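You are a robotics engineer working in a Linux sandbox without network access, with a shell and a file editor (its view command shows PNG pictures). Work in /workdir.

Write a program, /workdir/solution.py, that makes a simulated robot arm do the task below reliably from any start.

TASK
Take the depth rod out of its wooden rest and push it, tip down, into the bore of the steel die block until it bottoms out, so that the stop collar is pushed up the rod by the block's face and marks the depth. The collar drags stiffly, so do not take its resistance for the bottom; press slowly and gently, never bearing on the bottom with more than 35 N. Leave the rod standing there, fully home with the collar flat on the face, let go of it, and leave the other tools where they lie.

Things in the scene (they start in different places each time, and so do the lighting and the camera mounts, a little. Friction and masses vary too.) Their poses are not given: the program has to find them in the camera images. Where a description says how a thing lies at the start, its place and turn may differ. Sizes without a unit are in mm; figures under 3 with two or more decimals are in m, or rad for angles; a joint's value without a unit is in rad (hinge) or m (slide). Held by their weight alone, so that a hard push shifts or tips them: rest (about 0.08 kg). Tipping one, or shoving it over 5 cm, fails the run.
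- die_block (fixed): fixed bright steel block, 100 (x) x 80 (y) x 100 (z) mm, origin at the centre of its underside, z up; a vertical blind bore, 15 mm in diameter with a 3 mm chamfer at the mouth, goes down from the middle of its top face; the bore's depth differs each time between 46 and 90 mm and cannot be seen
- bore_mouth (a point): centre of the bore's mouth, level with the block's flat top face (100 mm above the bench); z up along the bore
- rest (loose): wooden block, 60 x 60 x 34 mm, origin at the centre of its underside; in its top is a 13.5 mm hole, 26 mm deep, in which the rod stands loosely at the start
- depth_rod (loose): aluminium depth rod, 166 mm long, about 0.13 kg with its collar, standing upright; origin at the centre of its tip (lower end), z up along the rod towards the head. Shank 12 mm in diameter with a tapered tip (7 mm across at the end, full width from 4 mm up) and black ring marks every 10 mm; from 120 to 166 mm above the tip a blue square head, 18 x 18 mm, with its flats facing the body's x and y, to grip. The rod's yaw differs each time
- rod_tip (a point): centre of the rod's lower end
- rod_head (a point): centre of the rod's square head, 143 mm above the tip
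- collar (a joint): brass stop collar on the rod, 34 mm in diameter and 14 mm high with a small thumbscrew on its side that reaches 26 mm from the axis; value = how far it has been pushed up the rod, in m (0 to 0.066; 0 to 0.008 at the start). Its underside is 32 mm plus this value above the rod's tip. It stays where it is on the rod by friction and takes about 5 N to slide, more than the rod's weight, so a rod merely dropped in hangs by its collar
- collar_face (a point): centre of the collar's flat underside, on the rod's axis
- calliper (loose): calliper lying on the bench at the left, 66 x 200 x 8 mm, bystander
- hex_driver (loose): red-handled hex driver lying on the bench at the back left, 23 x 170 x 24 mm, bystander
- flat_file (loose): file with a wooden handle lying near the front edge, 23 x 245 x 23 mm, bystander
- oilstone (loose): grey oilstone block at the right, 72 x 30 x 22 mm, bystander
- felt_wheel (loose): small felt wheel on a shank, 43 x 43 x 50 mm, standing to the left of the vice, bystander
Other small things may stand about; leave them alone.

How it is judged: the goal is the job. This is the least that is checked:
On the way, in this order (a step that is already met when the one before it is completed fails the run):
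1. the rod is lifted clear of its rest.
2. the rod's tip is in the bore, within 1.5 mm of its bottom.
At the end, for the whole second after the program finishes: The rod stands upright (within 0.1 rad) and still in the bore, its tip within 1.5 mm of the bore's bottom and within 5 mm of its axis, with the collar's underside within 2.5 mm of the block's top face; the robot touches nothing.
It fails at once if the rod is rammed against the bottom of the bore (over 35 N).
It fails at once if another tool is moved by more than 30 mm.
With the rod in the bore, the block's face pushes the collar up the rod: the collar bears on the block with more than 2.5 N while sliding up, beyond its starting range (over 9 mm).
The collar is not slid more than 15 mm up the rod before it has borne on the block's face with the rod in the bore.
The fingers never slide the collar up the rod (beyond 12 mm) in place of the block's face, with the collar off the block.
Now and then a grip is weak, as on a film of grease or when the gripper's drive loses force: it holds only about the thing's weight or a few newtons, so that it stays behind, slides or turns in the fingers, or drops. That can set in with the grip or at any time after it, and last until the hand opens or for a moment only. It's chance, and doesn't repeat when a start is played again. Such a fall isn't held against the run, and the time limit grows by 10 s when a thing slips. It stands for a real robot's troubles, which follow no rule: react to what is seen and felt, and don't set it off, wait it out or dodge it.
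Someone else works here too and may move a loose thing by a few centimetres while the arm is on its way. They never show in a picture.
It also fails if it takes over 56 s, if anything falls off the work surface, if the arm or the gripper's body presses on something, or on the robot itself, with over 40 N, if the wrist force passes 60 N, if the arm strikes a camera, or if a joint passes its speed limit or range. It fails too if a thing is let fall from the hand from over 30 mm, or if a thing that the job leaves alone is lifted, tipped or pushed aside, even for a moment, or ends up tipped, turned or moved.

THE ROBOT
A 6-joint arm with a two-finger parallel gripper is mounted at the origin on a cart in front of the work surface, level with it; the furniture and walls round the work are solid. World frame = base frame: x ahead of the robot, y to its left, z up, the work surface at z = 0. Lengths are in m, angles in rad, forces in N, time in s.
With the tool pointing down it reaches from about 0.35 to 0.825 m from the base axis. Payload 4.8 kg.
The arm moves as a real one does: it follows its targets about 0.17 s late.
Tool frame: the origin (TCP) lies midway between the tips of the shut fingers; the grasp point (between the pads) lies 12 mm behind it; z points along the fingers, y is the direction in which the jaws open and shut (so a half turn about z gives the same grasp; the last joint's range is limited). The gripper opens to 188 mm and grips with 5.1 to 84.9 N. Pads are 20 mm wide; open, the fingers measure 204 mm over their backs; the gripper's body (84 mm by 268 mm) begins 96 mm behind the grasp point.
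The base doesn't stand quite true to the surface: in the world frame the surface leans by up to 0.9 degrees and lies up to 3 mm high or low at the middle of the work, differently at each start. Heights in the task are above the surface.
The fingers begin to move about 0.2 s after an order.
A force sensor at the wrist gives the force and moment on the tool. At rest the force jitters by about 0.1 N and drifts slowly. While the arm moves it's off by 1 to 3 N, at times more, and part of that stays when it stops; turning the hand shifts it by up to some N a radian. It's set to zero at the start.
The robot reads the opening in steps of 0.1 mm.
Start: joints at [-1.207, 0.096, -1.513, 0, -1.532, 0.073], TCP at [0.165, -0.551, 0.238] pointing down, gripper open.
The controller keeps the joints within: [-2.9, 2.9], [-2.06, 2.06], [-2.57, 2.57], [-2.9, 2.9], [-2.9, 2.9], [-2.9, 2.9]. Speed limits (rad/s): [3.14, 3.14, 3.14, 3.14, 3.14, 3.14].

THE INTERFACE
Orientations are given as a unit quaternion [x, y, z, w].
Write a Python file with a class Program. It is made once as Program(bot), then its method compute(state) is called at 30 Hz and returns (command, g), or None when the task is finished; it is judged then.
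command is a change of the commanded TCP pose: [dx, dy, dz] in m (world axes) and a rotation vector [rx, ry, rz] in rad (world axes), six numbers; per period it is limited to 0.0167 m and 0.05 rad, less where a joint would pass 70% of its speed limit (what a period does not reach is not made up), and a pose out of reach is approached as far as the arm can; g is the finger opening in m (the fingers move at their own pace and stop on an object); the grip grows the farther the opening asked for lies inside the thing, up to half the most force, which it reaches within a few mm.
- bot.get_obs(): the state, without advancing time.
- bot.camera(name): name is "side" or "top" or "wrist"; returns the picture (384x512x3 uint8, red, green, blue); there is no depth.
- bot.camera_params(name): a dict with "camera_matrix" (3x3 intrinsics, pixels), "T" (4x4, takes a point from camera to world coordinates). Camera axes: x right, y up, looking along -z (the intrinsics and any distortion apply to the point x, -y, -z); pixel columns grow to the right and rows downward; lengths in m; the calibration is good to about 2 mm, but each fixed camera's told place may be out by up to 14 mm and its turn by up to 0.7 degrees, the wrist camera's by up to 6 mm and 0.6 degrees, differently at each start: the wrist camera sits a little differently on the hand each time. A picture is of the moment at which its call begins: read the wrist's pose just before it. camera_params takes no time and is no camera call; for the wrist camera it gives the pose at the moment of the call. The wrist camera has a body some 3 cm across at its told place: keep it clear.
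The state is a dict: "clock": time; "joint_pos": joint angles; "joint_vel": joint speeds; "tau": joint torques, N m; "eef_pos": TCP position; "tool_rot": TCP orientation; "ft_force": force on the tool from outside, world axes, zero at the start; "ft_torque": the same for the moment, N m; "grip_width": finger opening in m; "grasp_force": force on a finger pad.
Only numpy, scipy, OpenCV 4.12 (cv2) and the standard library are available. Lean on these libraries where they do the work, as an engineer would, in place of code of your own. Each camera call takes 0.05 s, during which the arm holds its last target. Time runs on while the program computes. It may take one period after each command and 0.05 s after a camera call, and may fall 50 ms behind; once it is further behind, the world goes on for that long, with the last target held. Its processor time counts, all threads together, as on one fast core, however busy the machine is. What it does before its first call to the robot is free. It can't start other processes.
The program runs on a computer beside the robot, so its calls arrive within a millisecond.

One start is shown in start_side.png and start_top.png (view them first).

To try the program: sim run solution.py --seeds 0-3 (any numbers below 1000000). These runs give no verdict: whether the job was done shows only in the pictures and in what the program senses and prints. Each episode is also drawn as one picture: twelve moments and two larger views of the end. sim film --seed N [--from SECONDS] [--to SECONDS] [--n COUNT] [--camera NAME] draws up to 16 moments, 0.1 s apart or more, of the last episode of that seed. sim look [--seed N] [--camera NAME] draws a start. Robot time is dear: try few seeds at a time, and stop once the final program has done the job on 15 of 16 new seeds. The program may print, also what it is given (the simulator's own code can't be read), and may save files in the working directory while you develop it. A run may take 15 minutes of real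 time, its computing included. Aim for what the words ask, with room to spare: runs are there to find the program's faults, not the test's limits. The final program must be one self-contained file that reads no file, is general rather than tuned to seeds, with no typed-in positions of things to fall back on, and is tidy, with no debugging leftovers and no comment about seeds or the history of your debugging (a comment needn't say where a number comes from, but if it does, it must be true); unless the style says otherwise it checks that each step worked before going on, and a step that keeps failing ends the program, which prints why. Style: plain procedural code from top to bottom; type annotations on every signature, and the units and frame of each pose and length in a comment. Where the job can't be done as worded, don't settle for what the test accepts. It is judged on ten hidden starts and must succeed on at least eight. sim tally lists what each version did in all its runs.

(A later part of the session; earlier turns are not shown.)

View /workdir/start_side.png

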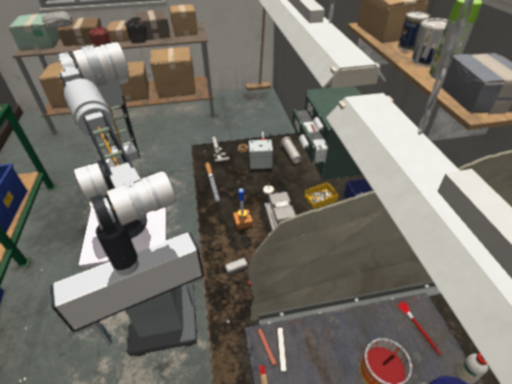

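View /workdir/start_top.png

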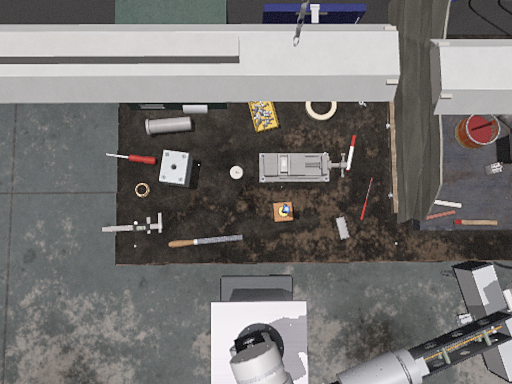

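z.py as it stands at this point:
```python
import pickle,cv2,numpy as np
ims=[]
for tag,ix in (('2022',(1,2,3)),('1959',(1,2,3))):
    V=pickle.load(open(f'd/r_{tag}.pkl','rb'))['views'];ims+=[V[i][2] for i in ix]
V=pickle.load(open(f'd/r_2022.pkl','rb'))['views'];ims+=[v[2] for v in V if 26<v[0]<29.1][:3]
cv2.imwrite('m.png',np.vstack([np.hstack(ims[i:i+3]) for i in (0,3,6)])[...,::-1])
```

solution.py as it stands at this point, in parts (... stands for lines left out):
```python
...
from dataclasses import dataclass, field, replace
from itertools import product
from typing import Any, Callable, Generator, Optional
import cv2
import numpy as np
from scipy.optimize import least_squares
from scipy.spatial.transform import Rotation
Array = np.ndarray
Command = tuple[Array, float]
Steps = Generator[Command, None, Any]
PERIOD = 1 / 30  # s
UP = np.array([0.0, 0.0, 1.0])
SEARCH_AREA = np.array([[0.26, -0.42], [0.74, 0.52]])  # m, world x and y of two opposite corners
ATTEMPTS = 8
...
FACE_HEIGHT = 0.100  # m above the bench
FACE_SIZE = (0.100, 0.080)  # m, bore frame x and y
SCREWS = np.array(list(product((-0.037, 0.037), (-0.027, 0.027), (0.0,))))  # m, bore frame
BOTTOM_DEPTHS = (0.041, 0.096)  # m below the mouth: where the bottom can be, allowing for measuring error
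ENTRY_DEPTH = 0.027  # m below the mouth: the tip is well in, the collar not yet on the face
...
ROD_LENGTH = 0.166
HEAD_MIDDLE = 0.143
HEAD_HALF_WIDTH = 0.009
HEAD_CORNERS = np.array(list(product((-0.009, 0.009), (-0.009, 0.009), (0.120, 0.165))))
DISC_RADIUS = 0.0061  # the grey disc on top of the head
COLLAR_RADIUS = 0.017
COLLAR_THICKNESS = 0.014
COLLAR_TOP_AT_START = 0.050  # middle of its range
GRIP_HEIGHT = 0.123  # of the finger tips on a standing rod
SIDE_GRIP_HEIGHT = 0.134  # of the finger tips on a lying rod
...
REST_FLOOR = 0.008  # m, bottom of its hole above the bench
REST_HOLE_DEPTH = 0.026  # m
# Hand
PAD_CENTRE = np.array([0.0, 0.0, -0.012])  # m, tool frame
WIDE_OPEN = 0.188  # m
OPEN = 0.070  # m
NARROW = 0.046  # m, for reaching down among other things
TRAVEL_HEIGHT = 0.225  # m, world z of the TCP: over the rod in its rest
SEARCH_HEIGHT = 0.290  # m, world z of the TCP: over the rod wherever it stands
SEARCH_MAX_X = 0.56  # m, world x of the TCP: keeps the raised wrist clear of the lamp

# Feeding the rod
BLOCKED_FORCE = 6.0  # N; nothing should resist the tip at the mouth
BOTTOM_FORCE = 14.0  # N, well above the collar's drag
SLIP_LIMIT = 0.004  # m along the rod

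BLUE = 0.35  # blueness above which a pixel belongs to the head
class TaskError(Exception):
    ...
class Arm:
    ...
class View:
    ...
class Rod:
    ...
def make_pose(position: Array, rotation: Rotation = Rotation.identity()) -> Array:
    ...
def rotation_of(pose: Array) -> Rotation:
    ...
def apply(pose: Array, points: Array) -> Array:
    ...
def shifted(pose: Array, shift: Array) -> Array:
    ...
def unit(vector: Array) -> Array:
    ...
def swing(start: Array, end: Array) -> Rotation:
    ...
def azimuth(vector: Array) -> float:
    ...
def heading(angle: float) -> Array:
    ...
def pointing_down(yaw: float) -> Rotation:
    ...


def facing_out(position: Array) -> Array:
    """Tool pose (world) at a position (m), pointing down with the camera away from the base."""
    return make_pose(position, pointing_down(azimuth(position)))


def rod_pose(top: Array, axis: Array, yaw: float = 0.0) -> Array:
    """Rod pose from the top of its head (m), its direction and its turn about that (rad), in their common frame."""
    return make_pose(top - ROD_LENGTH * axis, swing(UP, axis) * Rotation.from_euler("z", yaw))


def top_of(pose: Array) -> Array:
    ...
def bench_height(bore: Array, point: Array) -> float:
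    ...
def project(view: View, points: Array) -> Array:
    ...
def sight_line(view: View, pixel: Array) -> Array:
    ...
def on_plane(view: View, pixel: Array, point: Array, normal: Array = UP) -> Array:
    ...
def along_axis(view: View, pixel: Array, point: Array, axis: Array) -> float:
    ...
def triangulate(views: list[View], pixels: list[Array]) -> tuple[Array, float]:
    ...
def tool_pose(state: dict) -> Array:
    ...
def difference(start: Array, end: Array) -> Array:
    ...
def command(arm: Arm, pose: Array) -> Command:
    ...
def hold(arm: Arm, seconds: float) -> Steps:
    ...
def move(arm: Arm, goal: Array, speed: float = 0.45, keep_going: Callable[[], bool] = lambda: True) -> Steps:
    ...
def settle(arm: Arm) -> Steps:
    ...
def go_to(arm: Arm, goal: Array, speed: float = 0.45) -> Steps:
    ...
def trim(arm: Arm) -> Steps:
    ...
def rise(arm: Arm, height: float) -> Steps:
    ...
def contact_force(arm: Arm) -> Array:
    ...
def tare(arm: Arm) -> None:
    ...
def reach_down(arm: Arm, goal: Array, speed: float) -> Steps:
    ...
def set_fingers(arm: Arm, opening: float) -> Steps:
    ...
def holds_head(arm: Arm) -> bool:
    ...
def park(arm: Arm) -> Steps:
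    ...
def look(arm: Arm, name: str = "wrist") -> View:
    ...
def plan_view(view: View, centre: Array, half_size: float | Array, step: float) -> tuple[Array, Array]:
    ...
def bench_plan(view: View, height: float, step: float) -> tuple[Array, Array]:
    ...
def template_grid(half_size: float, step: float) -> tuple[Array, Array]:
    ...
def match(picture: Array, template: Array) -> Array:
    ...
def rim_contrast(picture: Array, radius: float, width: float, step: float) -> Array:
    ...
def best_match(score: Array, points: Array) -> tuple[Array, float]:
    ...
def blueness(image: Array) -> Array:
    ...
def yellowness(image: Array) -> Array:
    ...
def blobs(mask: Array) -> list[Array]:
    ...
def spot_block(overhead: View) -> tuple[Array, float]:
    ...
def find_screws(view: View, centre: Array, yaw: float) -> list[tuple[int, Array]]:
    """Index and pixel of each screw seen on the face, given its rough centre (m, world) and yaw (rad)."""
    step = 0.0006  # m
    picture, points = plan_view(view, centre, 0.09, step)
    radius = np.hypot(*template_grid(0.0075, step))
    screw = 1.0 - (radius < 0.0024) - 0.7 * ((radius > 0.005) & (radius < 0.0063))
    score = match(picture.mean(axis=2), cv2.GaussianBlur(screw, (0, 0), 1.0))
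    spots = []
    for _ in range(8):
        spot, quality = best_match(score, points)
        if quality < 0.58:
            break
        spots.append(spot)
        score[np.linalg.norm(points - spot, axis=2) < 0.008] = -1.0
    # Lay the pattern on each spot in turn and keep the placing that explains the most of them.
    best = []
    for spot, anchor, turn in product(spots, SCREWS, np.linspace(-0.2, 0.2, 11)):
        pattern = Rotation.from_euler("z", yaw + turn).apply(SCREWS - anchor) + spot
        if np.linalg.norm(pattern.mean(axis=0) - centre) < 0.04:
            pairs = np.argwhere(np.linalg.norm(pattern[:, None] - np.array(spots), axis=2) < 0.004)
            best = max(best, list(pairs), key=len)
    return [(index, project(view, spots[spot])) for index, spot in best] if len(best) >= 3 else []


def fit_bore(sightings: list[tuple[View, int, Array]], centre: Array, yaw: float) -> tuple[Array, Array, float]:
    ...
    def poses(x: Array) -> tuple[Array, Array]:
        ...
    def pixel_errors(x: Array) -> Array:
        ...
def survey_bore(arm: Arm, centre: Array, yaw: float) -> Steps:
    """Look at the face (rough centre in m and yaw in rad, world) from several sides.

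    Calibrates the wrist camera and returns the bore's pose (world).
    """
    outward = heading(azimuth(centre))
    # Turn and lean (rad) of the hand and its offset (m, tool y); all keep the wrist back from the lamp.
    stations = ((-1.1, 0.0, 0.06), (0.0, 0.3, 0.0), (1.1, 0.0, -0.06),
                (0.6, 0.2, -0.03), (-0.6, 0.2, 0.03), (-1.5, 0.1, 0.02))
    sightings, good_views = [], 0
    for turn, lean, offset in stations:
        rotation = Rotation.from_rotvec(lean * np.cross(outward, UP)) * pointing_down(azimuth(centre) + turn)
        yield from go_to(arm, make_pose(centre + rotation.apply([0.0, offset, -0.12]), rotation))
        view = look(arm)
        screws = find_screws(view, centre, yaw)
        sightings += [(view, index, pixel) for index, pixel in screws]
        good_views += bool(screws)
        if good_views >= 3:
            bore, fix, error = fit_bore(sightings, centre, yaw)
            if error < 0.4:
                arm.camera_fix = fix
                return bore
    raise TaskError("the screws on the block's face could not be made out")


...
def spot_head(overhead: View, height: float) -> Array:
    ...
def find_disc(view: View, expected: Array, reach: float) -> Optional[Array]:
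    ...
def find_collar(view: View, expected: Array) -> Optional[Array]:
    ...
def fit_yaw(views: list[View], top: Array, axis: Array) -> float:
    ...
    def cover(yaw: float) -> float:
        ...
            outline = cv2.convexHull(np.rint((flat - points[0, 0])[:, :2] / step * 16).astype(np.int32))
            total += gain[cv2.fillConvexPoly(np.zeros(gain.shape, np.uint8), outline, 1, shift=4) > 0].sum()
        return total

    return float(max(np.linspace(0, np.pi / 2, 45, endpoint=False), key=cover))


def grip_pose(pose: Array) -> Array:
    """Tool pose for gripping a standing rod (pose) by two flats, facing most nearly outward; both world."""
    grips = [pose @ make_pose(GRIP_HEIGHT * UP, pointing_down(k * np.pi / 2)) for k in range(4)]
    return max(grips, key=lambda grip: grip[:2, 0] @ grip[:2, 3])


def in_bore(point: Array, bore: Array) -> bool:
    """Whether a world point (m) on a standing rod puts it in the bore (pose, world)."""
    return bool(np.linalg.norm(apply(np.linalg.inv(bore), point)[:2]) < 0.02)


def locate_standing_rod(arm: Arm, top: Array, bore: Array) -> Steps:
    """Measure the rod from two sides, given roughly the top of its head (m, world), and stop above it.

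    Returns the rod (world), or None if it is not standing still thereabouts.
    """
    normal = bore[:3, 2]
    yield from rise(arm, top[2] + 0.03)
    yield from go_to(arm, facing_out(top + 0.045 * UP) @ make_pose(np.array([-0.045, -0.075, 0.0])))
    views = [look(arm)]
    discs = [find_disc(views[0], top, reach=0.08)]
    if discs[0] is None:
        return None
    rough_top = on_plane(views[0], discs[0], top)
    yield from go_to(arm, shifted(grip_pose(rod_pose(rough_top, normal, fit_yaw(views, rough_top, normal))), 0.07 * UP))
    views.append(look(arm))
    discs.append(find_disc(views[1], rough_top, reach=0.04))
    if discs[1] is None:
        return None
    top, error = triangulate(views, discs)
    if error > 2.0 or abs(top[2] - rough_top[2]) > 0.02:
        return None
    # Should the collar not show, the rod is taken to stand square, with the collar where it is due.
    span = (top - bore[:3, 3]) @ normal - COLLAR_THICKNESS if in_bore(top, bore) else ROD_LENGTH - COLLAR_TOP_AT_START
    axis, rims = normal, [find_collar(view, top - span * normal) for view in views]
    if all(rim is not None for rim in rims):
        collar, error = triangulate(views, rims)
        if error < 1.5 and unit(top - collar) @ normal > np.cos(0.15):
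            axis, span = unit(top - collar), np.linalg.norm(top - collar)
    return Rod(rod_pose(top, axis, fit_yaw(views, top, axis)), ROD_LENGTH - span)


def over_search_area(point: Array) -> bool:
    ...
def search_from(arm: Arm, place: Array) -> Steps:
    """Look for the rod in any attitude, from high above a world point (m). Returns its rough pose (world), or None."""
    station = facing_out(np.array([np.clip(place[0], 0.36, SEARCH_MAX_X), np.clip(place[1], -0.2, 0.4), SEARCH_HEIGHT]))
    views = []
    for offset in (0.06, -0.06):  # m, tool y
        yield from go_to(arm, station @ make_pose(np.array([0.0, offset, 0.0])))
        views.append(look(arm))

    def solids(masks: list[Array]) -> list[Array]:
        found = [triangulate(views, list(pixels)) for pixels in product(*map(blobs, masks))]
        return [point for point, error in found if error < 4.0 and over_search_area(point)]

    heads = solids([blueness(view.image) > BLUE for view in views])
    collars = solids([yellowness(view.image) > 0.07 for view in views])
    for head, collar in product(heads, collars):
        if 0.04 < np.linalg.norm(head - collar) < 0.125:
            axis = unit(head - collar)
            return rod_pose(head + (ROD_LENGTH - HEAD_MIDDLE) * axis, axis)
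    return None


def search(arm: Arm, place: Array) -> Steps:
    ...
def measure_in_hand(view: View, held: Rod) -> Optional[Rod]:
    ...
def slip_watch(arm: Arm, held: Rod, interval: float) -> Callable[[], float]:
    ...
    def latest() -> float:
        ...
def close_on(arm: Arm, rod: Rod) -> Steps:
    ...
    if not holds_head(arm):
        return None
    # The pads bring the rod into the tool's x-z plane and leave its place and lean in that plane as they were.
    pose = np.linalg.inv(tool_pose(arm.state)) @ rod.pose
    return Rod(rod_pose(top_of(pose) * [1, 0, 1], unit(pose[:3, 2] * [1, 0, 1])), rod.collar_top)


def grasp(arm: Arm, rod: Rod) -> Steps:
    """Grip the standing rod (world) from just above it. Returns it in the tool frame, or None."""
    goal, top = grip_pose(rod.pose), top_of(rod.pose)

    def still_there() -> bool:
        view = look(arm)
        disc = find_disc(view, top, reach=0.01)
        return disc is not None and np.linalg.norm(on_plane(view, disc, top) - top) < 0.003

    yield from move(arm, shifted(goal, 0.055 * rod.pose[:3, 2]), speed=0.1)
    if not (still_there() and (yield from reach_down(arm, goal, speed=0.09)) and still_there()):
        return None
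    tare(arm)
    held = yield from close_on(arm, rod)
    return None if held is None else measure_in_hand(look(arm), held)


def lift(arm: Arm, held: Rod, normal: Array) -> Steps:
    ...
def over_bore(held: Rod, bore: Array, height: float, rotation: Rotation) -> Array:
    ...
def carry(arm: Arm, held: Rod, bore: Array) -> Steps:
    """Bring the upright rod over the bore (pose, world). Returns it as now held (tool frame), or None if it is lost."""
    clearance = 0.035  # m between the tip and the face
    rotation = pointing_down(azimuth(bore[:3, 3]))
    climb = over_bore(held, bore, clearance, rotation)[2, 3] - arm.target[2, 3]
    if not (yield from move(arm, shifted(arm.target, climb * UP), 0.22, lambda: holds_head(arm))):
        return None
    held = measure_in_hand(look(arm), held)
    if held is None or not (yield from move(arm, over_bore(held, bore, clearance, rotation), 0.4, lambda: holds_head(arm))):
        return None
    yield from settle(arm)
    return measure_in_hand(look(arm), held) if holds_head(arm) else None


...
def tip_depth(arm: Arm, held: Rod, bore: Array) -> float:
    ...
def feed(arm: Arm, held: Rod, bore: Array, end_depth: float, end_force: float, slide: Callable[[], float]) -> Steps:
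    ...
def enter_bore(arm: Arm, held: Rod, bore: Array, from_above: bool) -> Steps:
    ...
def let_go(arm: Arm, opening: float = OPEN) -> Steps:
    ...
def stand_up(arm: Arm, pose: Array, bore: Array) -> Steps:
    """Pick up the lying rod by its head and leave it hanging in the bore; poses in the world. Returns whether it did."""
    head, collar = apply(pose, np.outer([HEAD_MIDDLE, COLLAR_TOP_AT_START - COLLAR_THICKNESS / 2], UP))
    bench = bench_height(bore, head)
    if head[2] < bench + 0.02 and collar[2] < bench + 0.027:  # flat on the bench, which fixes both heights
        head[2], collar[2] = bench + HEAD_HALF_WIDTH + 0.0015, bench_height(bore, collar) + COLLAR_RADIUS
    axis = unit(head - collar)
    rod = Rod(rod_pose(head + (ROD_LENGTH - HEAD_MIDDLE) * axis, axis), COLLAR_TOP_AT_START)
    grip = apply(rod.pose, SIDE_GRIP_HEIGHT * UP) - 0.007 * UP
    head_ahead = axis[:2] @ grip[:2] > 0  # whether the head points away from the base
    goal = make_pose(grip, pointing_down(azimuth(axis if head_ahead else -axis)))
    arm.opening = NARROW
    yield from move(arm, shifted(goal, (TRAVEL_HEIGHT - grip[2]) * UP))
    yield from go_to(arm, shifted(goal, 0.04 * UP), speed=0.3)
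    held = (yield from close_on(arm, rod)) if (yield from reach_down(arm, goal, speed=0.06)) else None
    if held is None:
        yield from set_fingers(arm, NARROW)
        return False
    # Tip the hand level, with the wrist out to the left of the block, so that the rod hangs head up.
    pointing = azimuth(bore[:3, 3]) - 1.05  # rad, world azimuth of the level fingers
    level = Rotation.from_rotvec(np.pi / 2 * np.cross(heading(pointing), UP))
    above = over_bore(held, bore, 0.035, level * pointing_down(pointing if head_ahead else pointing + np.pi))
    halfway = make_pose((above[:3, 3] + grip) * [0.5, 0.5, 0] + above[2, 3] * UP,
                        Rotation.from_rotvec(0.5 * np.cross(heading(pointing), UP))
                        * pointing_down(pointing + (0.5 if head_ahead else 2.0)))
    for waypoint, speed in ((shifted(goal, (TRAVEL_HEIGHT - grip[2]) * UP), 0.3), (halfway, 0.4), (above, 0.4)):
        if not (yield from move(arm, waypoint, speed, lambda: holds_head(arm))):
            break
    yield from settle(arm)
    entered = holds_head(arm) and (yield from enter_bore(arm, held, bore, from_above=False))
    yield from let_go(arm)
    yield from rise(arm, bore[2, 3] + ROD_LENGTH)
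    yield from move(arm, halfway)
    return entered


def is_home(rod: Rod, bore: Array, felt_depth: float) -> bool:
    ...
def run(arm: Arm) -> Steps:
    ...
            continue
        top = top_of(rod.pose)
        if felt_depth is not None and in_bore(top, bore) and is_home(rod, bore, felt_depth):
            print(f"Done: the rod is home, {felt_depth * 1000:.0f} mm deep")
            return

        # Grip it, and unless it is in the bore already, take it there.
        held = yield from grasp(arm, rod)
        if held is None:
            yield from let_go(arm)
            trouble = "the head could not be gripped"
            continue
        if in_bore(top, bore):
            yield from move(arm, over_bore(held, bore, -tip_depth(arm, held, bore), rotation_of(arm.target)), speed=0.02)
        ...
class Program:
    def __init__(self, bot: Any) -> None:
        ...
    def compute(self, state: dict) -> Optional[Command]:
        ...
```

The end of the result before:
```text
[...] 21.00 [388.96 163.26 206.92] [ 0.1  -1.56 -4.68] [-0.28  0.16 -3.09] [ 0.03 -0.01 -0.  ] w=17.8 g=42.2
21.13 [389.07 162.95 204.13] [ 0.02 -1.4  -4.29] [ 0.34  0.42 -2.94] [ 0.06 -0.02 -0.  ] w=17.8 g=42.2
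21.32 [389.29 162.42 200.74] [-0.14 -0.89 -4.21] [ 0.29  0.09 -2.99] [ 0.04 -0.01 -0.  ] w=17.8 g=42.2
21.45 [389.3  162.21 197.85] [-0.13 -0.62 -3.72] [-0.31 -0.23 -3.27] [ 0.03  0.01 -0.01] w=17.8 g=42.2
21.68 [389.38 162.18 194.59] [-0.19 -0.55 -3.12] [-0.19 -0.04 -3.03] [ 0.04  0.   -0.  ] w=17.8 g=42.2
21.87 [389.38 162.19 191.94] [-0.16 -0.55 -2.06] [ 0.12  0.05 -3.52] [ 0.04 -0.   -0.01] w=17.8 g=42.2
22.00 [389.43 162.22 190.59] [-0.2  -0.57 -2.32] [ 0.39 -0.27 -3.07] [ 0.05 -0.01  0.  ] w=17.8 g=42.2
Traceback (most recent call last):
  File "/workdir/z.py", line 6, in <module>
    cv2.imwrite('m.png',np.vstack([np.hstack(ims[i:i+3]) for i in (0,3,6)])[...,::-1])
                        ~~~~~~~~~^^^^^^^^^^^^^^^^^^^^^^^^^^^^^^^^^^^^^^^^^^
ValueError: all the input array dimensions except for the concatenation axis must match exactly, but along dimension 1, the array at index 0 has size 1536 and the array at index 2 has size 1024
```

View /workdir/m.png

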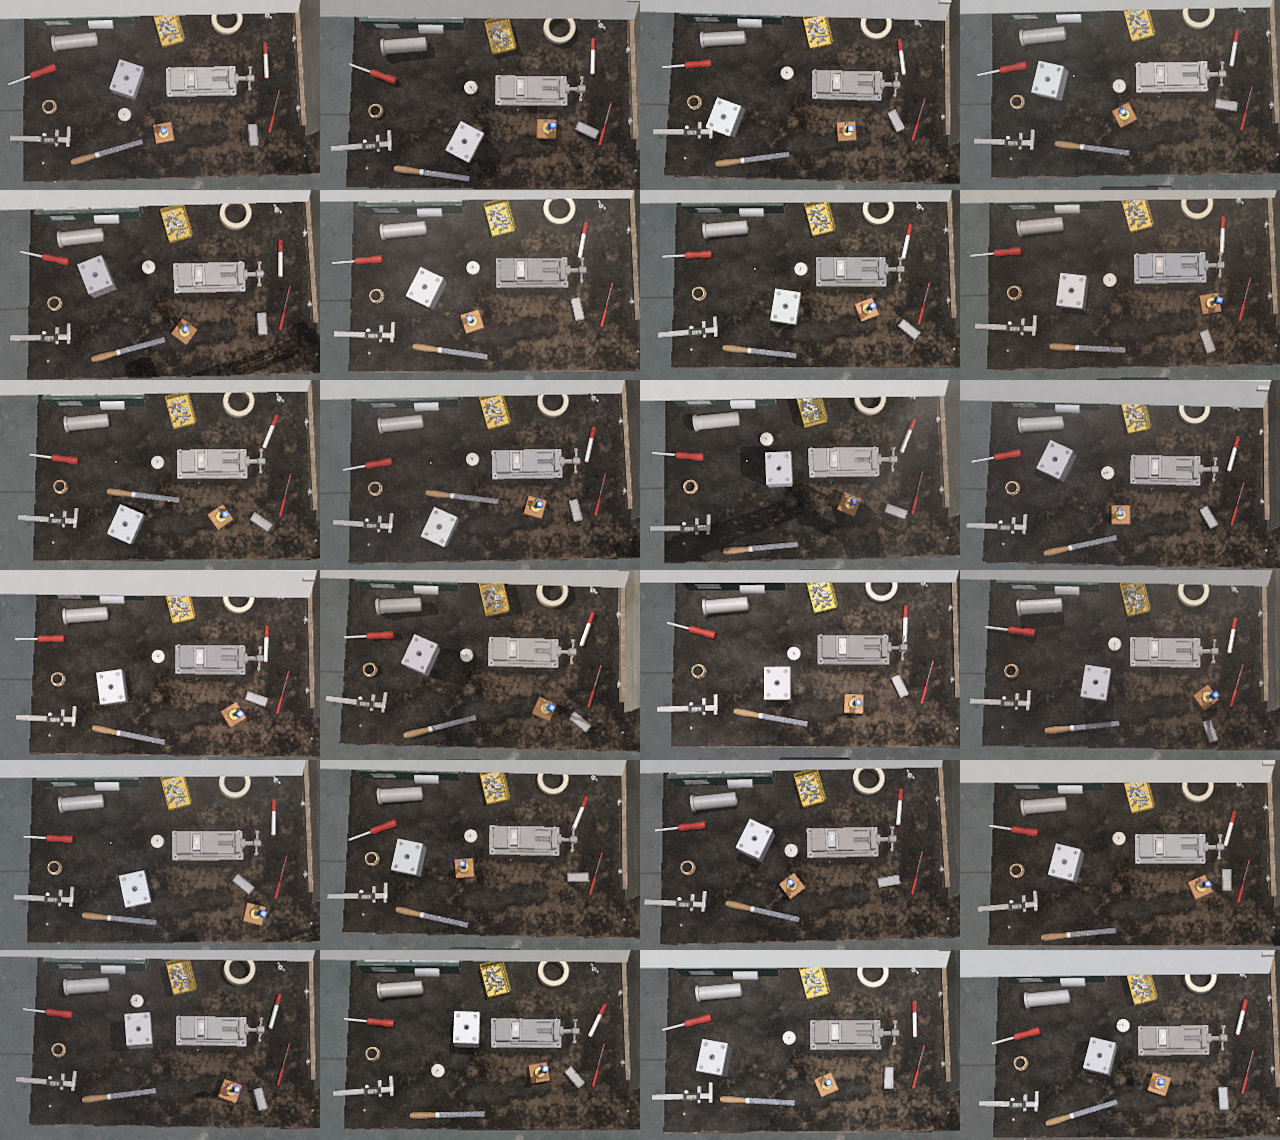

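```bash
cd /workdir; sed -i 's/26<v\[0\]<29.1/26<v[0]<30/' z.py; cat >> z.py <<'E'
from solution import *
np.set_printoptions(precision=4,suppress=True,linewidth=170)
L=pickle.load(open(f'd/r_2022.pkl','rb'))
for v in L['views']:
    if 26<v[0]<37 and not 30<v[0]<33: print(v[0],v[4][:3,3],v[5][:3,3])
E
python z.py
```

View /workdir/m.png

```text
28.0667 [0.4034 0.2349 0.453 ] [0.3213 0.2116 0.254 ]
28.85 [0.4702 0.1777 0.4338] [0.3914 0.1586 0.2329]
29.2 [0.4716 0.176  0.4266] [0.393  0.1582 0.2256]
35.4 [0.4043 0.2355 0.4496] [0.3227 0.2123 0.2504]
36.2167 [0.47   0.1747 0.4318] [0.3898 0.155  0.2315]
```

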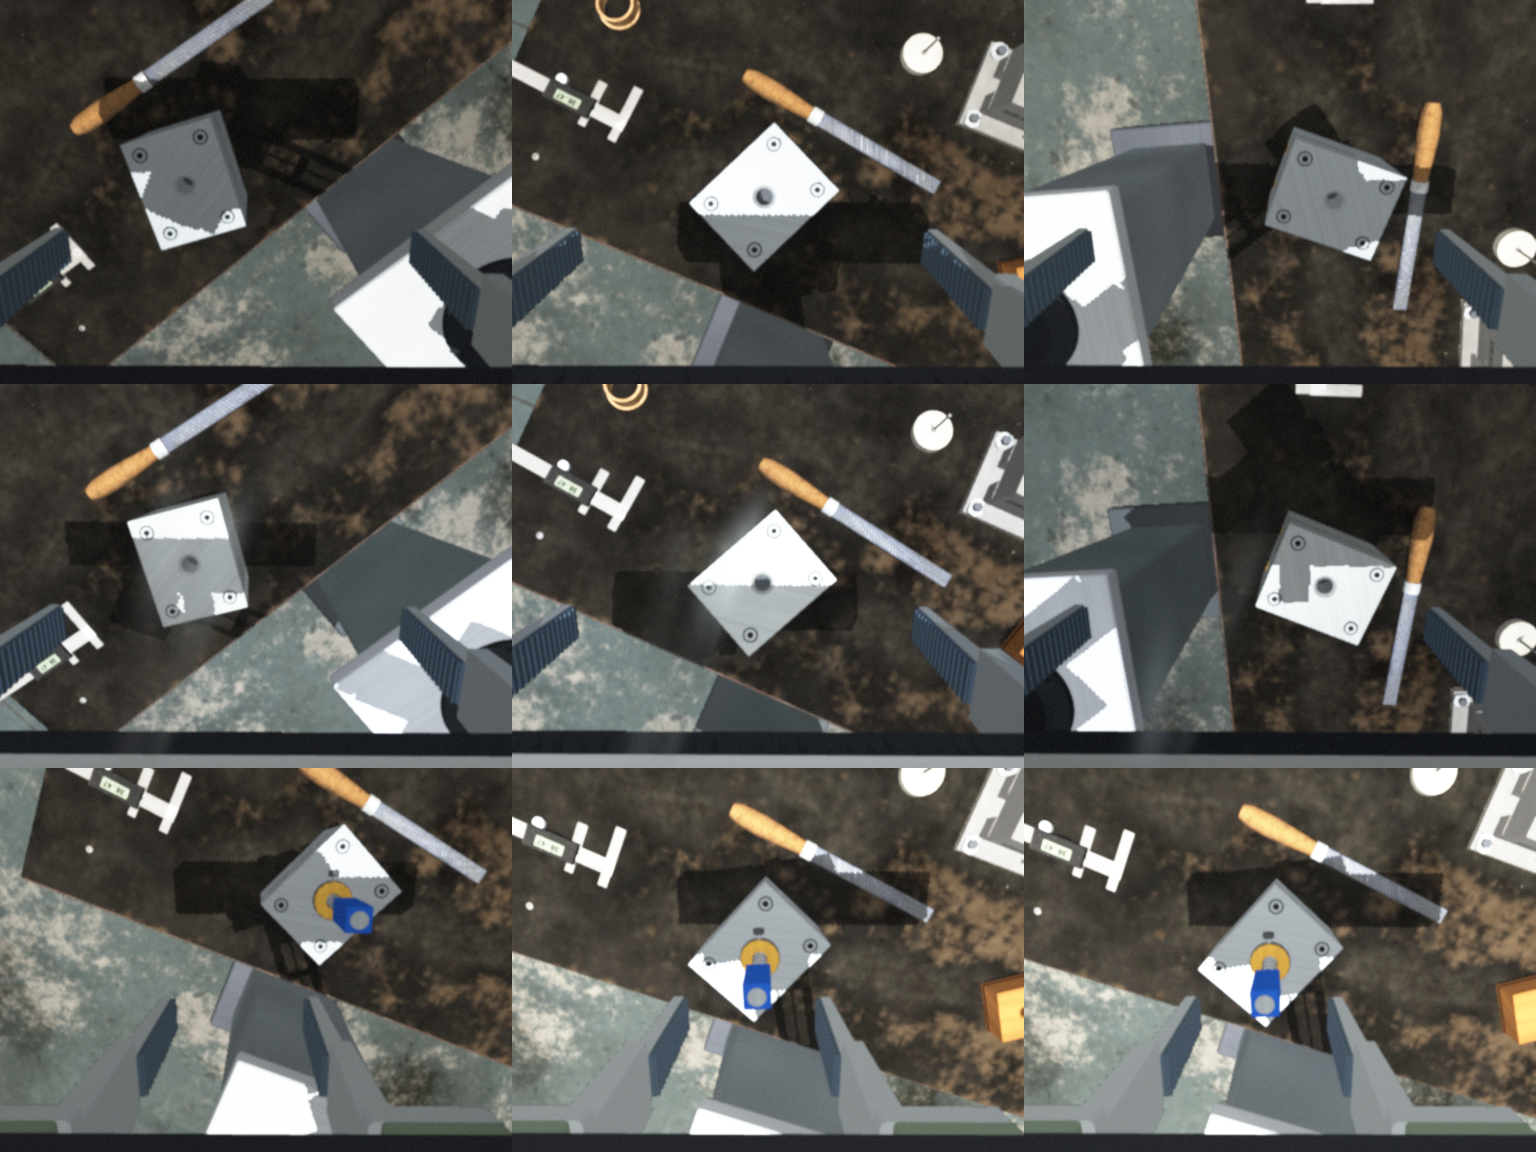

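```bash
cd /workdir; python - <<'E'
s=open('solution.py').read()
s=s.replace("""    score = match(picture.mean(axis=2), cv2.GaussianBlur(screw, (0, 0), 1.0))
""","""    grey = picture.mean(axis=2)
    # Dividing by the picture with its small dark marks filled in takes out the edges of shadows.
    lit = cv2.morphologyEx(grey, cv2.MORPH_CLOSE, cv2.getStructuringElement(cv2.MORPH_ELLIPSE, (13, 13)))
    score = match(grey / (lit + 5), cv2.GaussianBlur(screw, (0, 0), 1.0))
""")
open('solution.py','w').write(s)
E
cat > z.py <<'E'
import pickle,cv2,numpy as np,solution as S
from solution import *
np.set_printoptions(precision=4,suppress=True,linewidth=170)
bm=S.best_match;sc=[]
def b2(*a):
    r=bm(*a);sc.append(round(r[1],2));return r
S.best_match=b2
for tag,n,ts in (('2022',3,(28.07,28.85,35.4,36.22)),('1959',5,(28.8,29.62)),('5105',3,(31.1,31.92))):
    L=pickle.load(open(f'd/r_{tag}.pkl','rb'))
    V=[(v[0],View(*v[2:])) for v in L['views'] if v[1]=='wrist']
    c,yaw=spot_block(View(*L['views'][0][2:]))
    X=np.linalg.inv(V[0][1].tool)@V[0][1].camera
    Sg=[];T=[]
    for t,v in V[:n]+[min(V,key=lambda v:abs(v[0]-t)) for t in ts]:
        v.camera=v.tool@X;sc.clear()
        f=find_screws(v,c,yaw);st=min(L['log'],key=lambda l:abs(l[0]['clock']-t))[0];print(t,len(f),sc,st['joint_vel'],st['tau'].round(1));Sg+=[(v,i,u) for i,u in f];T+=[t]*len(f)
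    for m in (sum(t<V[2][0]+.1 for t in T),len(T)):
        b,fx,e=fit_bore(Sg[:m],c,yaw);print(b[:3,3],b[:3,2],fx[:3,3],rotation_of(fx).as_rotvec(),e)
        R=np.array([project(replace(v,camera=v.camera@fx),apply(b,SCREWS)[i])-u for v,i,u in Sg]);T=np.array(T)
        print(np.array([R[T==t].mean(0) for t in np.unique(T)]).T.round(2))
E
python z.py
```

```text
2.95 4 [0.92, 0.92, 0.91, 0.79, 0.48] [ 0.0133 -0.0008 -0.0026 -0.0055  0.0004  0.0127] [  4.2 -16.3  14.2  -2.    0.6   0.2]
4.6667 4 [0.95, 0.9, 0.89, 0.87, 0.45] [ 0.0009  0.0002 -0.0015  0.0072  0.0129 -0.0031] [-1.5 -7.4 15.1 -0.2  1.9 -0.1]
6.3833 4 [0.93, 0.92, 0.87, 0.82, 0.49] [ 0.01    0.0078  0.0139 -0.0059  0.0057 -0.0086] [ 4.2  2.9 25.7 -1.9 -0.8 -0.2]
28.0667 4 [0.92, 0.9, 0.88, 0.77, 0.57] [-0.0007 -0.0021 -0.0133  0.0002  0.0029  0.0146] [  3.5 -16.   14.3  -0.5  -0.1   0.1]
28.85 3 [0.92, 0.9, 0.75, 0.51] [ 0.0005  0.0145  0.014   0.006  -0.001  -0.014 ] [-3.9  0.1 25.8 -1.6  0.7 -0.1]
35.4 4 [0.91, 0.91, 0.87, 0.78, 0.6, 0.49] [-0.0016 -0.0028 -0.0036  0.0058 -0.0098  0.0039] [ -1.5 -16.3  14.1  -0.1  -0.4   0.2]
36.2167 3 [0.91, 0.91, 0.71, 0.52] [-0.0043  0.011   0.011  -0.0076  0.0038 -0.0143] [-2.6  0.2 25.7 -2.   0.8 -0.1]
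[0.3934 0.1583 0.102 ] [-0.0077 -0.0048  1.    ] [-0.0001  0.0053 -0.0043] [-0.0066  0.0012 -0.0043] 0.025246681958122963
[[ 0.01 -0.01  0.   -0.07 -0.01 -0.04 -0.06]
 [-0.   -0.    0.   -0.17  0.05 -0.09  0.07]]
[0.3934 0.1584 0.102 ] [-0.0109 -0.0023  0.9999] [-0.0001  0.005  -0.0042] [-0.0053  0.0015 -0.0031] 0.04446885208059825
[[ 0.04 -0.01  0.03 -0.04  0.01 -0.01 -0.04]
 [-0.03 -0.    0.05 -0.03  0.06  0.04  0.09]]
2.9833 4 [0.88, 0.86, 0.86, 0.81, 0.52] [ 0.0108  0.012  -0.0044 -0.0025  0.003   0.0115] [ 4.1  3.1 14.3 -2.   0.6  0.1]
4.7333 4 [0.96, 0.85, 0.81, 0.75, 0.47] [-0.0016 -0.0064  0.0002  0.0067  0.0101 -0.0012] [ 1.7 -7.9 15.1 -0.2  1.9 -0.1]
6.4167 4 [0.94, 0.91, 0.89, 0.82, 0.62, 0.52] [ 0.0052  0.012   0.0131 -0.0084 -0.0045 -0.013 ] [ 4.2  2.6 25.7 -2.  -0.8 -0.1]
7.5333 4 [0.95, 0.91, 0.75, 0.62, 0.54] [-0.0019 -0.0097 -0.0117 -0.002   0.0097  0.0027] [  4.2 -10.7  14.9  -2.1   1.5   0.1]
9.35 4 [0.93, 0.91, 0.68, 0.61, 0.54] [-0.0116 -0.0005 -0.0003  0.0037  0.0011  0.0057] [ -4.1 -10.6  14.8  -0.1   1.5   0.2]
28.7667 4 [0.93, 0.76, 0.66, 0.64, 0.62, 0.52] [ 0.0095 -0.001  -0.0099 -0.005   0.0049  0.0006] [  4.2 -16.   14.3  -2.    0.4   0.1]
29.6167 3 [0.92, 0.74, 0.67, 0.51] [-0.0015  0.0099  0.0105  0.0055  0.0014 -0.0069] [-3.7  0.1 25.8 -0.1  0.5 -0.1]
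[0.3899 0.1634 0.1006] [-0.0152 -0.0106  0.9998] [ 0.0025  0.0001 -0.0015] [-0.0029 -0.0026  0.0019] 0.039594803103398135
[[-0.    0.01 -0.    0.03  0.08  0.04 -0.05]
 [ 0.01 -0.01 -0.    0.    0.09  0.48  0.18]]
[0.39   0.1632 0.1006] [-0.012  -0.0149  0.9998] [ 0.0046  0.0005 -0.0016] [-0.0043  0.0031 -0.0019] 0.053204901467651666
[[-0.07  0.02 -0.03  0.07  0.04  0.04  0.01]
 [ 0.   -0.06 -0.03 -0.01  0.02  0.03  0.13]]
2.9833 4 [0.91, 0.87, 0.87, 0.87, 0.53] [ 0.0027  0.0104  0.0134 -0.001  -0.0012  0.002 ] [ 4.4 -7.7 25.7 -2.   0.4  0.1]
4.7667 4 [0.91, 0.9, 0.89, 0.88, 0.53] [ 0.     -0.0097 -0.0078  0.008   0.0134  0.0008] [ -0.2 -21.4  15.1  -0.2   1.9  -0.1]
6.4833 4 [0.92, 0.9, 0.9, 0.87, 0.49] [ 0.0078  0.009   0.0118 -0.006  -0.0089 -0.0089] [ 4.4 -7.9 25.7 -1.9 -0.8 -0.2]
31.1333 4 [0.89, 0.89, 0.88, 0.87, 0.61, 0.56] [-0.0068 -0.0037 -0.014   0.006  -0.0005  0.0107] [  3.8 -31.2  14.3  -0.1   1.    0.1]
31.9167 4 [0.91, 0.9, 0.9, 0.88, 0.55] [-0.0057  0.0134  0.0129 -0.0006 -0.0003 -0.0104] [ -3.7 -12.2  25.6  -1.2   0.3  -0.2]
[0.5703 0.0921 0.1014] [-0.0083  0.0079  0.9999] [ 0.0002 -0.0012 -0.0038] [ 0.0053 -0.0011 -0.0095] 0.026600029024038463
[[ 0.   -0.01  0.01 -0.05 -0.06]
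 [-0.   -0.03  0.    0.19  0.03]]
[0.5703 0.092  0.1014] [-0.0082  0.0085  0.9999] [ 0.0005 -0.0009 -0.0039] [ 0.004  -0.0004 -0.0109] 0.02647246650920465
[[-0.01  0.03  0.01 -0.02 -0.01]
 [-0.01 -0.03 -0.01  0.01  0.01]]
```

```bash
cd /workdir; cat > z.py <<'E'
import pickle,cv2,numpy as np,solution as S
from solution import *
np.set_printoptions(precision=4,suppress=True,linewidth=170)
L=pickle.load(open(f'd/r_2022.pkl','rb'));ims=[]
for v in L['views']:
    if 25<v[0]<37 and not 31.5<v[0]<32.3:
        w=View(*v[2:]);t=np.array([.391,.158,.2065]);c=np.array([.393,.158,.116])
        d=find_disc(w,t,.02);r=find_collar(w,c);print(v[0],on_plane(w,d,t),on_plane(w,r,c))
        if v[0]>28 and not 29<v[0]<35:
            i=cv2.resize(w.image[...,::-1],None,fx=5,fy=5,interpolation=cv2.INTER_CUBIC)
            for p in (d,r): cv2.drawMarker(i,tuple((p*5+2).astype(int)),(0,0,255))
            x,y=((d+r)*2.5).astype(int);ims.append(i[y-250:y+250,x-200:x+200])
cv2.imwrite('m.png',np.hstack(ims))
E
python z.py
```

View /workdir/m.png

```text
25.0833 [0.3905 0.158  0.2065] [0.393  0.1582 0.116 ]
28.0667 [0.3906 0.1581 0.2065] [0.3925 0.1585 0.116 ]
28.85 [0.3916 0.1569 0.2065] [0.3932 0.1574 0.116 ]
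29.2 [0.3906 0.158  0.2065] [0.3927 0.1579 0.116 ]
30.5833 [0.3911 0.157  0.2065] [0.393  0.1576 0.116 ]
31.2 [0.3907 0.1567 0.2065] [0.3928 0.1573 0.116 ]
31.4833 [0.3912 0.1568 0.2065] [0.3931 0.1574 0.116 ]
32.4833 [0.3922 0.1577 0.2065] [0.3936 0.1578 0.116 ]
35.4 [0.3911 0.1572 0.2065] [0.3924 0.158  0.116 ]
36.2167 [0.3907 0.1575 0.2065] [0.3925 0.1577 0.116 ]
```

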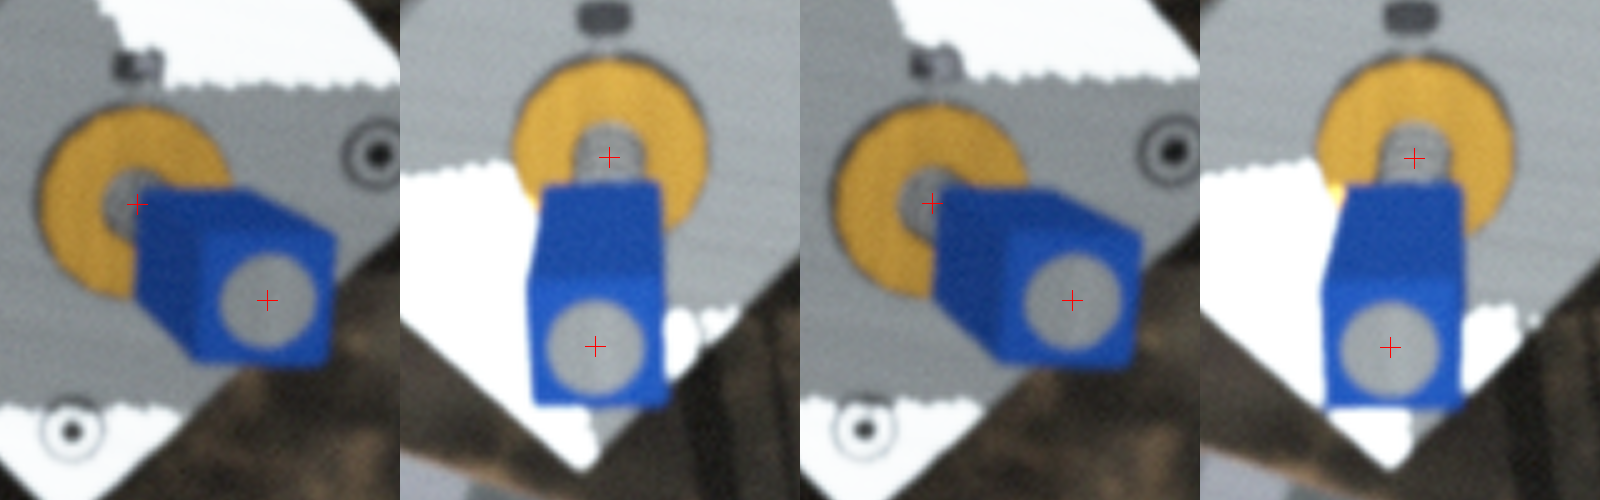

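```bash
cd /workdir; python - <<'E'
s=open('solution.py').read()
def rep(a,b,n=1):
    global s
    assert s.count(a)==n,(a,s.count(a)); s=s.replace(a,b)
rep("""SEARCH_MAX_X = 0.56  # m, world x of the TCP: keeps the raised wrist clear of the lamp
""","""WRIST = np.array([0.0, 0.0, -0.37])  # m, tool frame: the wrist joint
WRIST_MAX_X = 0.56  # m, world x: the raised wrist would strike the bench lamp some 4 cm beyond this
""")
rep('''def rod_pose(''','''def clear_of_lamp(pose: Array) -> Array:
    """A tool pose (world), drawn back along x as far as it takes to keep the wrist clear of the lamp."""
    return shifted(pose, heading(0.0) * min(WRIST_MAX_X - apply(pose, WRIST)[0], 0.0))


def rod_pose(''')
rep("""(m, tool y); all keep the wrist back from the lamp.""","""(m, tool y).""")
rep("""go_to(arm, make_pose(centre + rotation.apply([0.0, offset, -0.12]), rotation))""","""go_to(arm, clear_of_lamp(make_pose(centre + rotation.apply([0.0, offset, -0.12]), rotation)))""")
a=s.index("def grip_pose(");b=s.index("def in_bore(");c=s.index("def locate_standing_rod(")
s=s[:a]+s[b:c]+'''def grip_pose(pose: Array, bore: Array) -> Array:
    """Tool pose for gripping a standing rod by two flats; all poses in the world.

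    If the bore is near the lamp the hand leans back between the pads, so that over the bore the wrist stays clear.
    """
    placed = in_bore(pose[:3, 3], bore)
    facing = heading(0.0 if placed else azimuth(pose[:3, 3]))
    grip = max((pose @ make_pose(GRIP_HEIGHT * UP, pointing_down(k * np.pi / 2)) for k in range(4)),
               key=lambda candidate: candidate[:3, 0] @ facing)
    lever = np.linalg.norm(WRIST) * (grip[0, 0] if placed else 1.0)  # m of world x per rad of lean
    lean = max(bore[0, 3] - WRIST_MAX_X, 0.0) / lever
    return grip @ make_pose(PAD_CENTRE, Rotation.from_euler("y", lean)) @ make_pose(-PAD_CENTRE)


'''+s[c:]
rep("go_to(arm, facing_out(top + 0.045 * UP) @ make_pose(np.array([-0.045, -0.075, 0.0])))","go_to(arm, clear_of_lamp(facing_out(top + 0.045 * UP) @ make_pose(np.array([-0.045, -0.075, 0.0]))))")
rep("""    yield from go_to(arm, shifted(grip_pose(rod_pose(rough_top, normal, fit_yaw(views, rough_top, normal))), 0.07 * UP))
""","""    rough_pose = rod_pose(rough_top, normal, fit_yaw(views, rough_top, normal))
    yield from go_to(arm, shifted(grip_pose(rough_pose, bore), 0.07 * UP))
""")
rep("np.clip(place[0], 0.36, SEARCH_MAX_X)","max(place[0], 0.36)")
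rep("go_to(arm, station @ make_pose(np.array([0.0, offset, 0.0])))","go_to(arm, clear_of_lamp(station @ make_pose(np.array([0.0, offset, 0.0]))))")
rep('''def grasp(arm: Arm, rod: Rod) -> Steps:
    """Grip the standing rod (world) from just above it. Returns it in the tool frame, or None."""
    goal, top = grip_pose(rod.pose), top_of(rod.pose)
''','''def grasp(arm: Arm, rod: Rod, bore: Array) -> Steps:
    """Grip the standing rod from just above it; rod and bore in the world. Returns it in the tool frame, or None."""
    goal, top = grip_pose(rod.pose, bore), top_of(rod.pose)
''')
rep("grasp(arm, rod)","grasp(arm, rod, bore)")
rep("rotation = pointing_down(azimuth(bore[:3, 3]))","rotation = pointing_down(0.0)")
rep("""    yield from move(arm, shifted(goal, (TRAVEL_HEIGHT - grip[2]) * UP))
""","""    raised = clear_of_lamp(shifted(goal, (TRAVEL_HEIGHT - grip[2]) * UP))
    yield from move(arm, raised)
""")
rep("((shifted(goal, (TRAVEL_HEIGHT - grip[2]) * UP), 0.3), (halfway","((raised, 0.3), (halfway")
rep("quality < 0.58","quality < 0.6")
open('solution.py','w').write(s)
E
python -c "
from solution import *
g=grip_pose(rod_pose(np.array([.62,.2,.2]),UP,0.1),make_pose(np.array([.62,.2,.1])));print(apply(g,WRIST),g[:3,3])"
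cat > wob.py <<'E'

_lg=let_go
def let_go(arm,opening=OPEN):
    yield from _lg(arm,opening)
    out=[];t=apply(tool_pose(arm.state),np.array([0,0,-.04]))
    for i in range(50):
        v=_look(arm);d=find_disc(v,t,.02);out.append(on_plane(v,d,t)[:2]*1e3);yield np.zeros(6),arm.opening
    out=np.array(out);print((out-out[-1]).T.round(1))
E
cat solution.py hooks.py wob.py > dbg.py; sim run dbg.py --seeds 18,21
```

```text
[0.5622026  0.19420092 0.52225604] [0.62193734 0.20019438 0.15715902]
seed 18: ran (34.78 s)
  peaks (forces smoothed over 0.04 s; joint_speed as a share of its limit): {'wrist_N': 14.31, 'joint_speed': 0.56}
  printed:
    6.38 survey_bore: P([0.3934 0.1583 0.1021] z=[-0.0077 -0.0047  1.    ])
    9.75 locate_standing_rod: Rod(tip=[ 0.4162 -0.1483  0.01  ] ax=[-0.0012  0.0011  1.    ] c=0.0470)
    11.93 grasp: Rod(tip=[-0.0002  0.      0.1242] ax=[-0.  0. -1.] c=0.0470)
    13.22 lift: True
    15.47 carry: Rod(tip=[0.0003 0.     0.1245] ax=[-0.0041 -0.     -1.    ] c=0.0470)
    19.77 feed: (reached, 0.0274)
    19.77 enter_bore: True
    25.27 feed: (firm, 0.0631)
    [[ 0.2 -0.1 -0.2  0.2  0.5  0.6  0.5  0.1 -0.1 -0.1  0.2  0.6  0.6  0.3  0.  -0.1  0.   0.4  0.5  0.5  0.3 -0.  -0.1  0.1  0.4  0.5  0.4  0.2 -0.1 -0.   0.2
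       0.5  0.5  0.4  0.1 -0.1  0.1  0.3  0.5  0.5  0.3  0.  -0.   0.2  0.4  0.5  0.4  0.2 -0.   0. ]
     [ 0.4 -0.1 -0.2  0.2  0.7  1.   0.8  0.2 -0.1 -0.1  0.3  0.8  0.9  0.6  0.1 -0.1 -0.   0.5  0.8  0.8  0.4 -0.  -0.1  0.2  0.6  0.9  0.7  0.3 -0.  -0.1  0.3
       0.7  0.8  0.6  0.2 -0.1  0.   0.4  0.7  0.8  0.5  0.1 -0.   0.2  0.5  0.8  0.7  0.4  0.   0. ]]
    33.43 locate_standing_rod: Rod(tip=[0.3926 0.1577 0.0398] ax=[-0.0062 -0.0019  1.    ] c=0.0740)
       check: tip xy [0.7612 1.3117] depth err 0.8 gap -2.2 lean 0.003
       low grip at []
    33.43 is_home: True
    Done: the rod is home, 63 mm deep
    tag 2022
seed 21: ran (62.0 s, 0.05 s of it while the program computed)
  peaks (forces smoothed over 0.04 s; joint_speed as a share of its limit): {'wrist_N': 17.92, 'joint_speed': 0.5}
  printed:
    7.05 survey_bore: P([0.6132 0.2374 0.0999] z=[0.0103 0.0059 0.9999])
    9.98 locate_standing_rod: Rod(tip=[0.4442 0.0229 0.0121] ax=[0.0103 0.0059 0.9999] c=0.0500)
    12.87 grasp: Rod(tip=[-0.0185  0.      0.1189] ax=[ 0.1437 -0.     -0.9896] c=0.0500)
    14.90 lift: False
    [[ 2.6  0.1 -0.3  0.1 -0.   0.   0.   0.   0.   0.   0.   0.  -0.  -0.  -0.  -0.  -0.  -0.  -0.  -0.  -0.  -0.  -0.  -0.  -0.  -0.   0.  -0.  -0.  -0.  -0.
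      -0.  -0.   0.  -0.  -0.  -0.  -0.  -0.  -0.  -0.  -0.  -0.  -0.  -0.  -0.  -0.  -0.  -0.   0. ]
     [-3.2 -1.2 -0.2 -0.1  0.  -0.1  0.  -0.  -0.  -0.  -0.   0.  -0.   0.  -0.  -0.  -0.  -0.   0.  -0.  -0.  -0.  -0.   0.  -0.  -0.  -0.  -0.  -0.  -0.  -0.
      -0.  -0.  -0.  -0.  -0.  -0.  -0.  -0.  -0.  -0.  -0.  -0.  -0.  -0.  -0.  -0.  -0.  -0.   0. ]]
    Trying again: the rod stayed behind in its rest
    21.78 locate_standing_rod: Rod(tip=[0.4348 0.0296 0.0114] ax=[0.0103 0.0059 0.9999] c=0.0500)
    24.00 grasp: Rod(tip=[-0.0119 -0.      0.1296] ax=[ 0.082  -0.     -0.9966] c=0.0500)
    25.33 lift: True
    27.52 carry: Rod(tip=[-0.0118  0.      0.13  ] ax=[ 0.0812 -0.     -0.9967] c=0.0500)
    31.85 feed: (reached, 0.0271)
    31.85 enter_bore: True
    39.47 feed: (firm, 0.0791)
    [[-1.1 -1.9 -1.   0.1  0.5  0.3  0.2 -0.5 -1.5 -1.9 -1.1 -0.1  0.4  0.2 -0.2 -1.  -1.6 -1.7 -1.1 -0.2  0.2  0.2 -0.5 -1.4 -1.7 -1.4 -0.5  0.1  0.3 -0.2 -1.1
      -1.7 -1.5 -0.7  0.1  0.2 -0.2 -1.1 -1.6 -1.4 -0.6  0.1  0.2 -0.4 -1.3 -1.6 -1.2 -0.4  0.1  0. ]
     [ 1.7  1.5  1.7  1.2  0.1 -0.6  0.2  1.2  1.5  1.3  1.2  0.5 -0.2 -0.5  0.1  1.   1.5  1.3  0.7 -0.1 -0.5 -0.2  0.5  1.2  1.3  0.9  0.2 -0.2 -0.2  0.3  0.9
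       1.2  1.   0.4 -0.1 -0.1  0.2  0.8  1.   0.9  0.5  0.  -0.1  0.2  0.8  1.   0.8  0.3 -0.   0. ]]
    47.72 locate_standing_rod: Rod(tip=[0.6114 0.2362 0.0272] ax=[0.008  0.0067 0.9999] c=0.0852)
       check: tip xy [0.6073 1.122 ] depth err 6.4 gap -1.4 lean 0.002
       low grip at [13.0, 13.1, 13.2, 13.3, 13.4, 13.5, 13.6, 13.7, 13.8, 13.9, 14.0, 14.1, 14.2, 14.3, 14.4, 14.5, 14.6, 14.7, 14.8, 14.9]
    47.72 is_home: False
    50.00 grasp: Rod(tip=[-0.0202  0.      0.1195] ax=[ 0.1478 -0.     -0.989 ] c=0.0852)
    52.12 feed: (firm, 0.0727)
    tag 9306
    [[-0.2 -1.  -1.2 -0.6  0.1  0.5  0.1 -0.6 -1.1 -0.9 -0.2  0.3  0.3 -0.3 -0.9 -1.  -0.5  0.1  0.3 -0.1 -0.7 -0.9 -0.6 -0.1  0.2 -0.  -0.5 -0.9 -0.7 -0.2  0.2
       0.  -0.5 -0.8 -0.7 -0.3  0.1  0.  -0.4 -0.8 -0.7 -0.3  0.   0.  -0.4 -0.7 -0.7 -0.3  0.   0. ]
     [ 0.2  0.7  1.   0.9  0.4 -0.  -0.   0.4  0.9  1.   0.7  0.1 -0.1  0.2  0.7  1.   0.8  0.3 -0.1  0.   0.6  1.   0.9  0.4 -0.  -0.   0.4  0.9  1.   0.5  0.
      -0.1  0.3  0.8  1.   0.6  0.1 -0.   0.3  0.8  1.   0.7  0.2 -0.   0.2  0.7  0.9  0.7  0.2  0. ]]
    60.60 locate_standing_rod: Rod(tip=[0.6113 0.2366 0.0299] ax=[0.0136 0.0062 0.9999] c=0.0848)
       check: tip xy [0.8515 0.8543] depth err 2.7 gap 0.8 lean 0.003
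       low grip at [13.0, 13.1, 13.2, 13.3, 13.4, 13.5, 13.6, 13.7, 13.8, 13.9, 14.0, 14.1, 14.2, 14.3, 14.4, 14.5, 14.6, 14.7, 14.8, 14.9]
    60.60 is_home: True
    Done: the rod is home, 73 mm deep
    tag 9306
seed 18 drawn, picture: /workdir/pics/film_11_18.png
seed 21 drawn, picture: /workdir/pics/film_11_21.png
2 run
```

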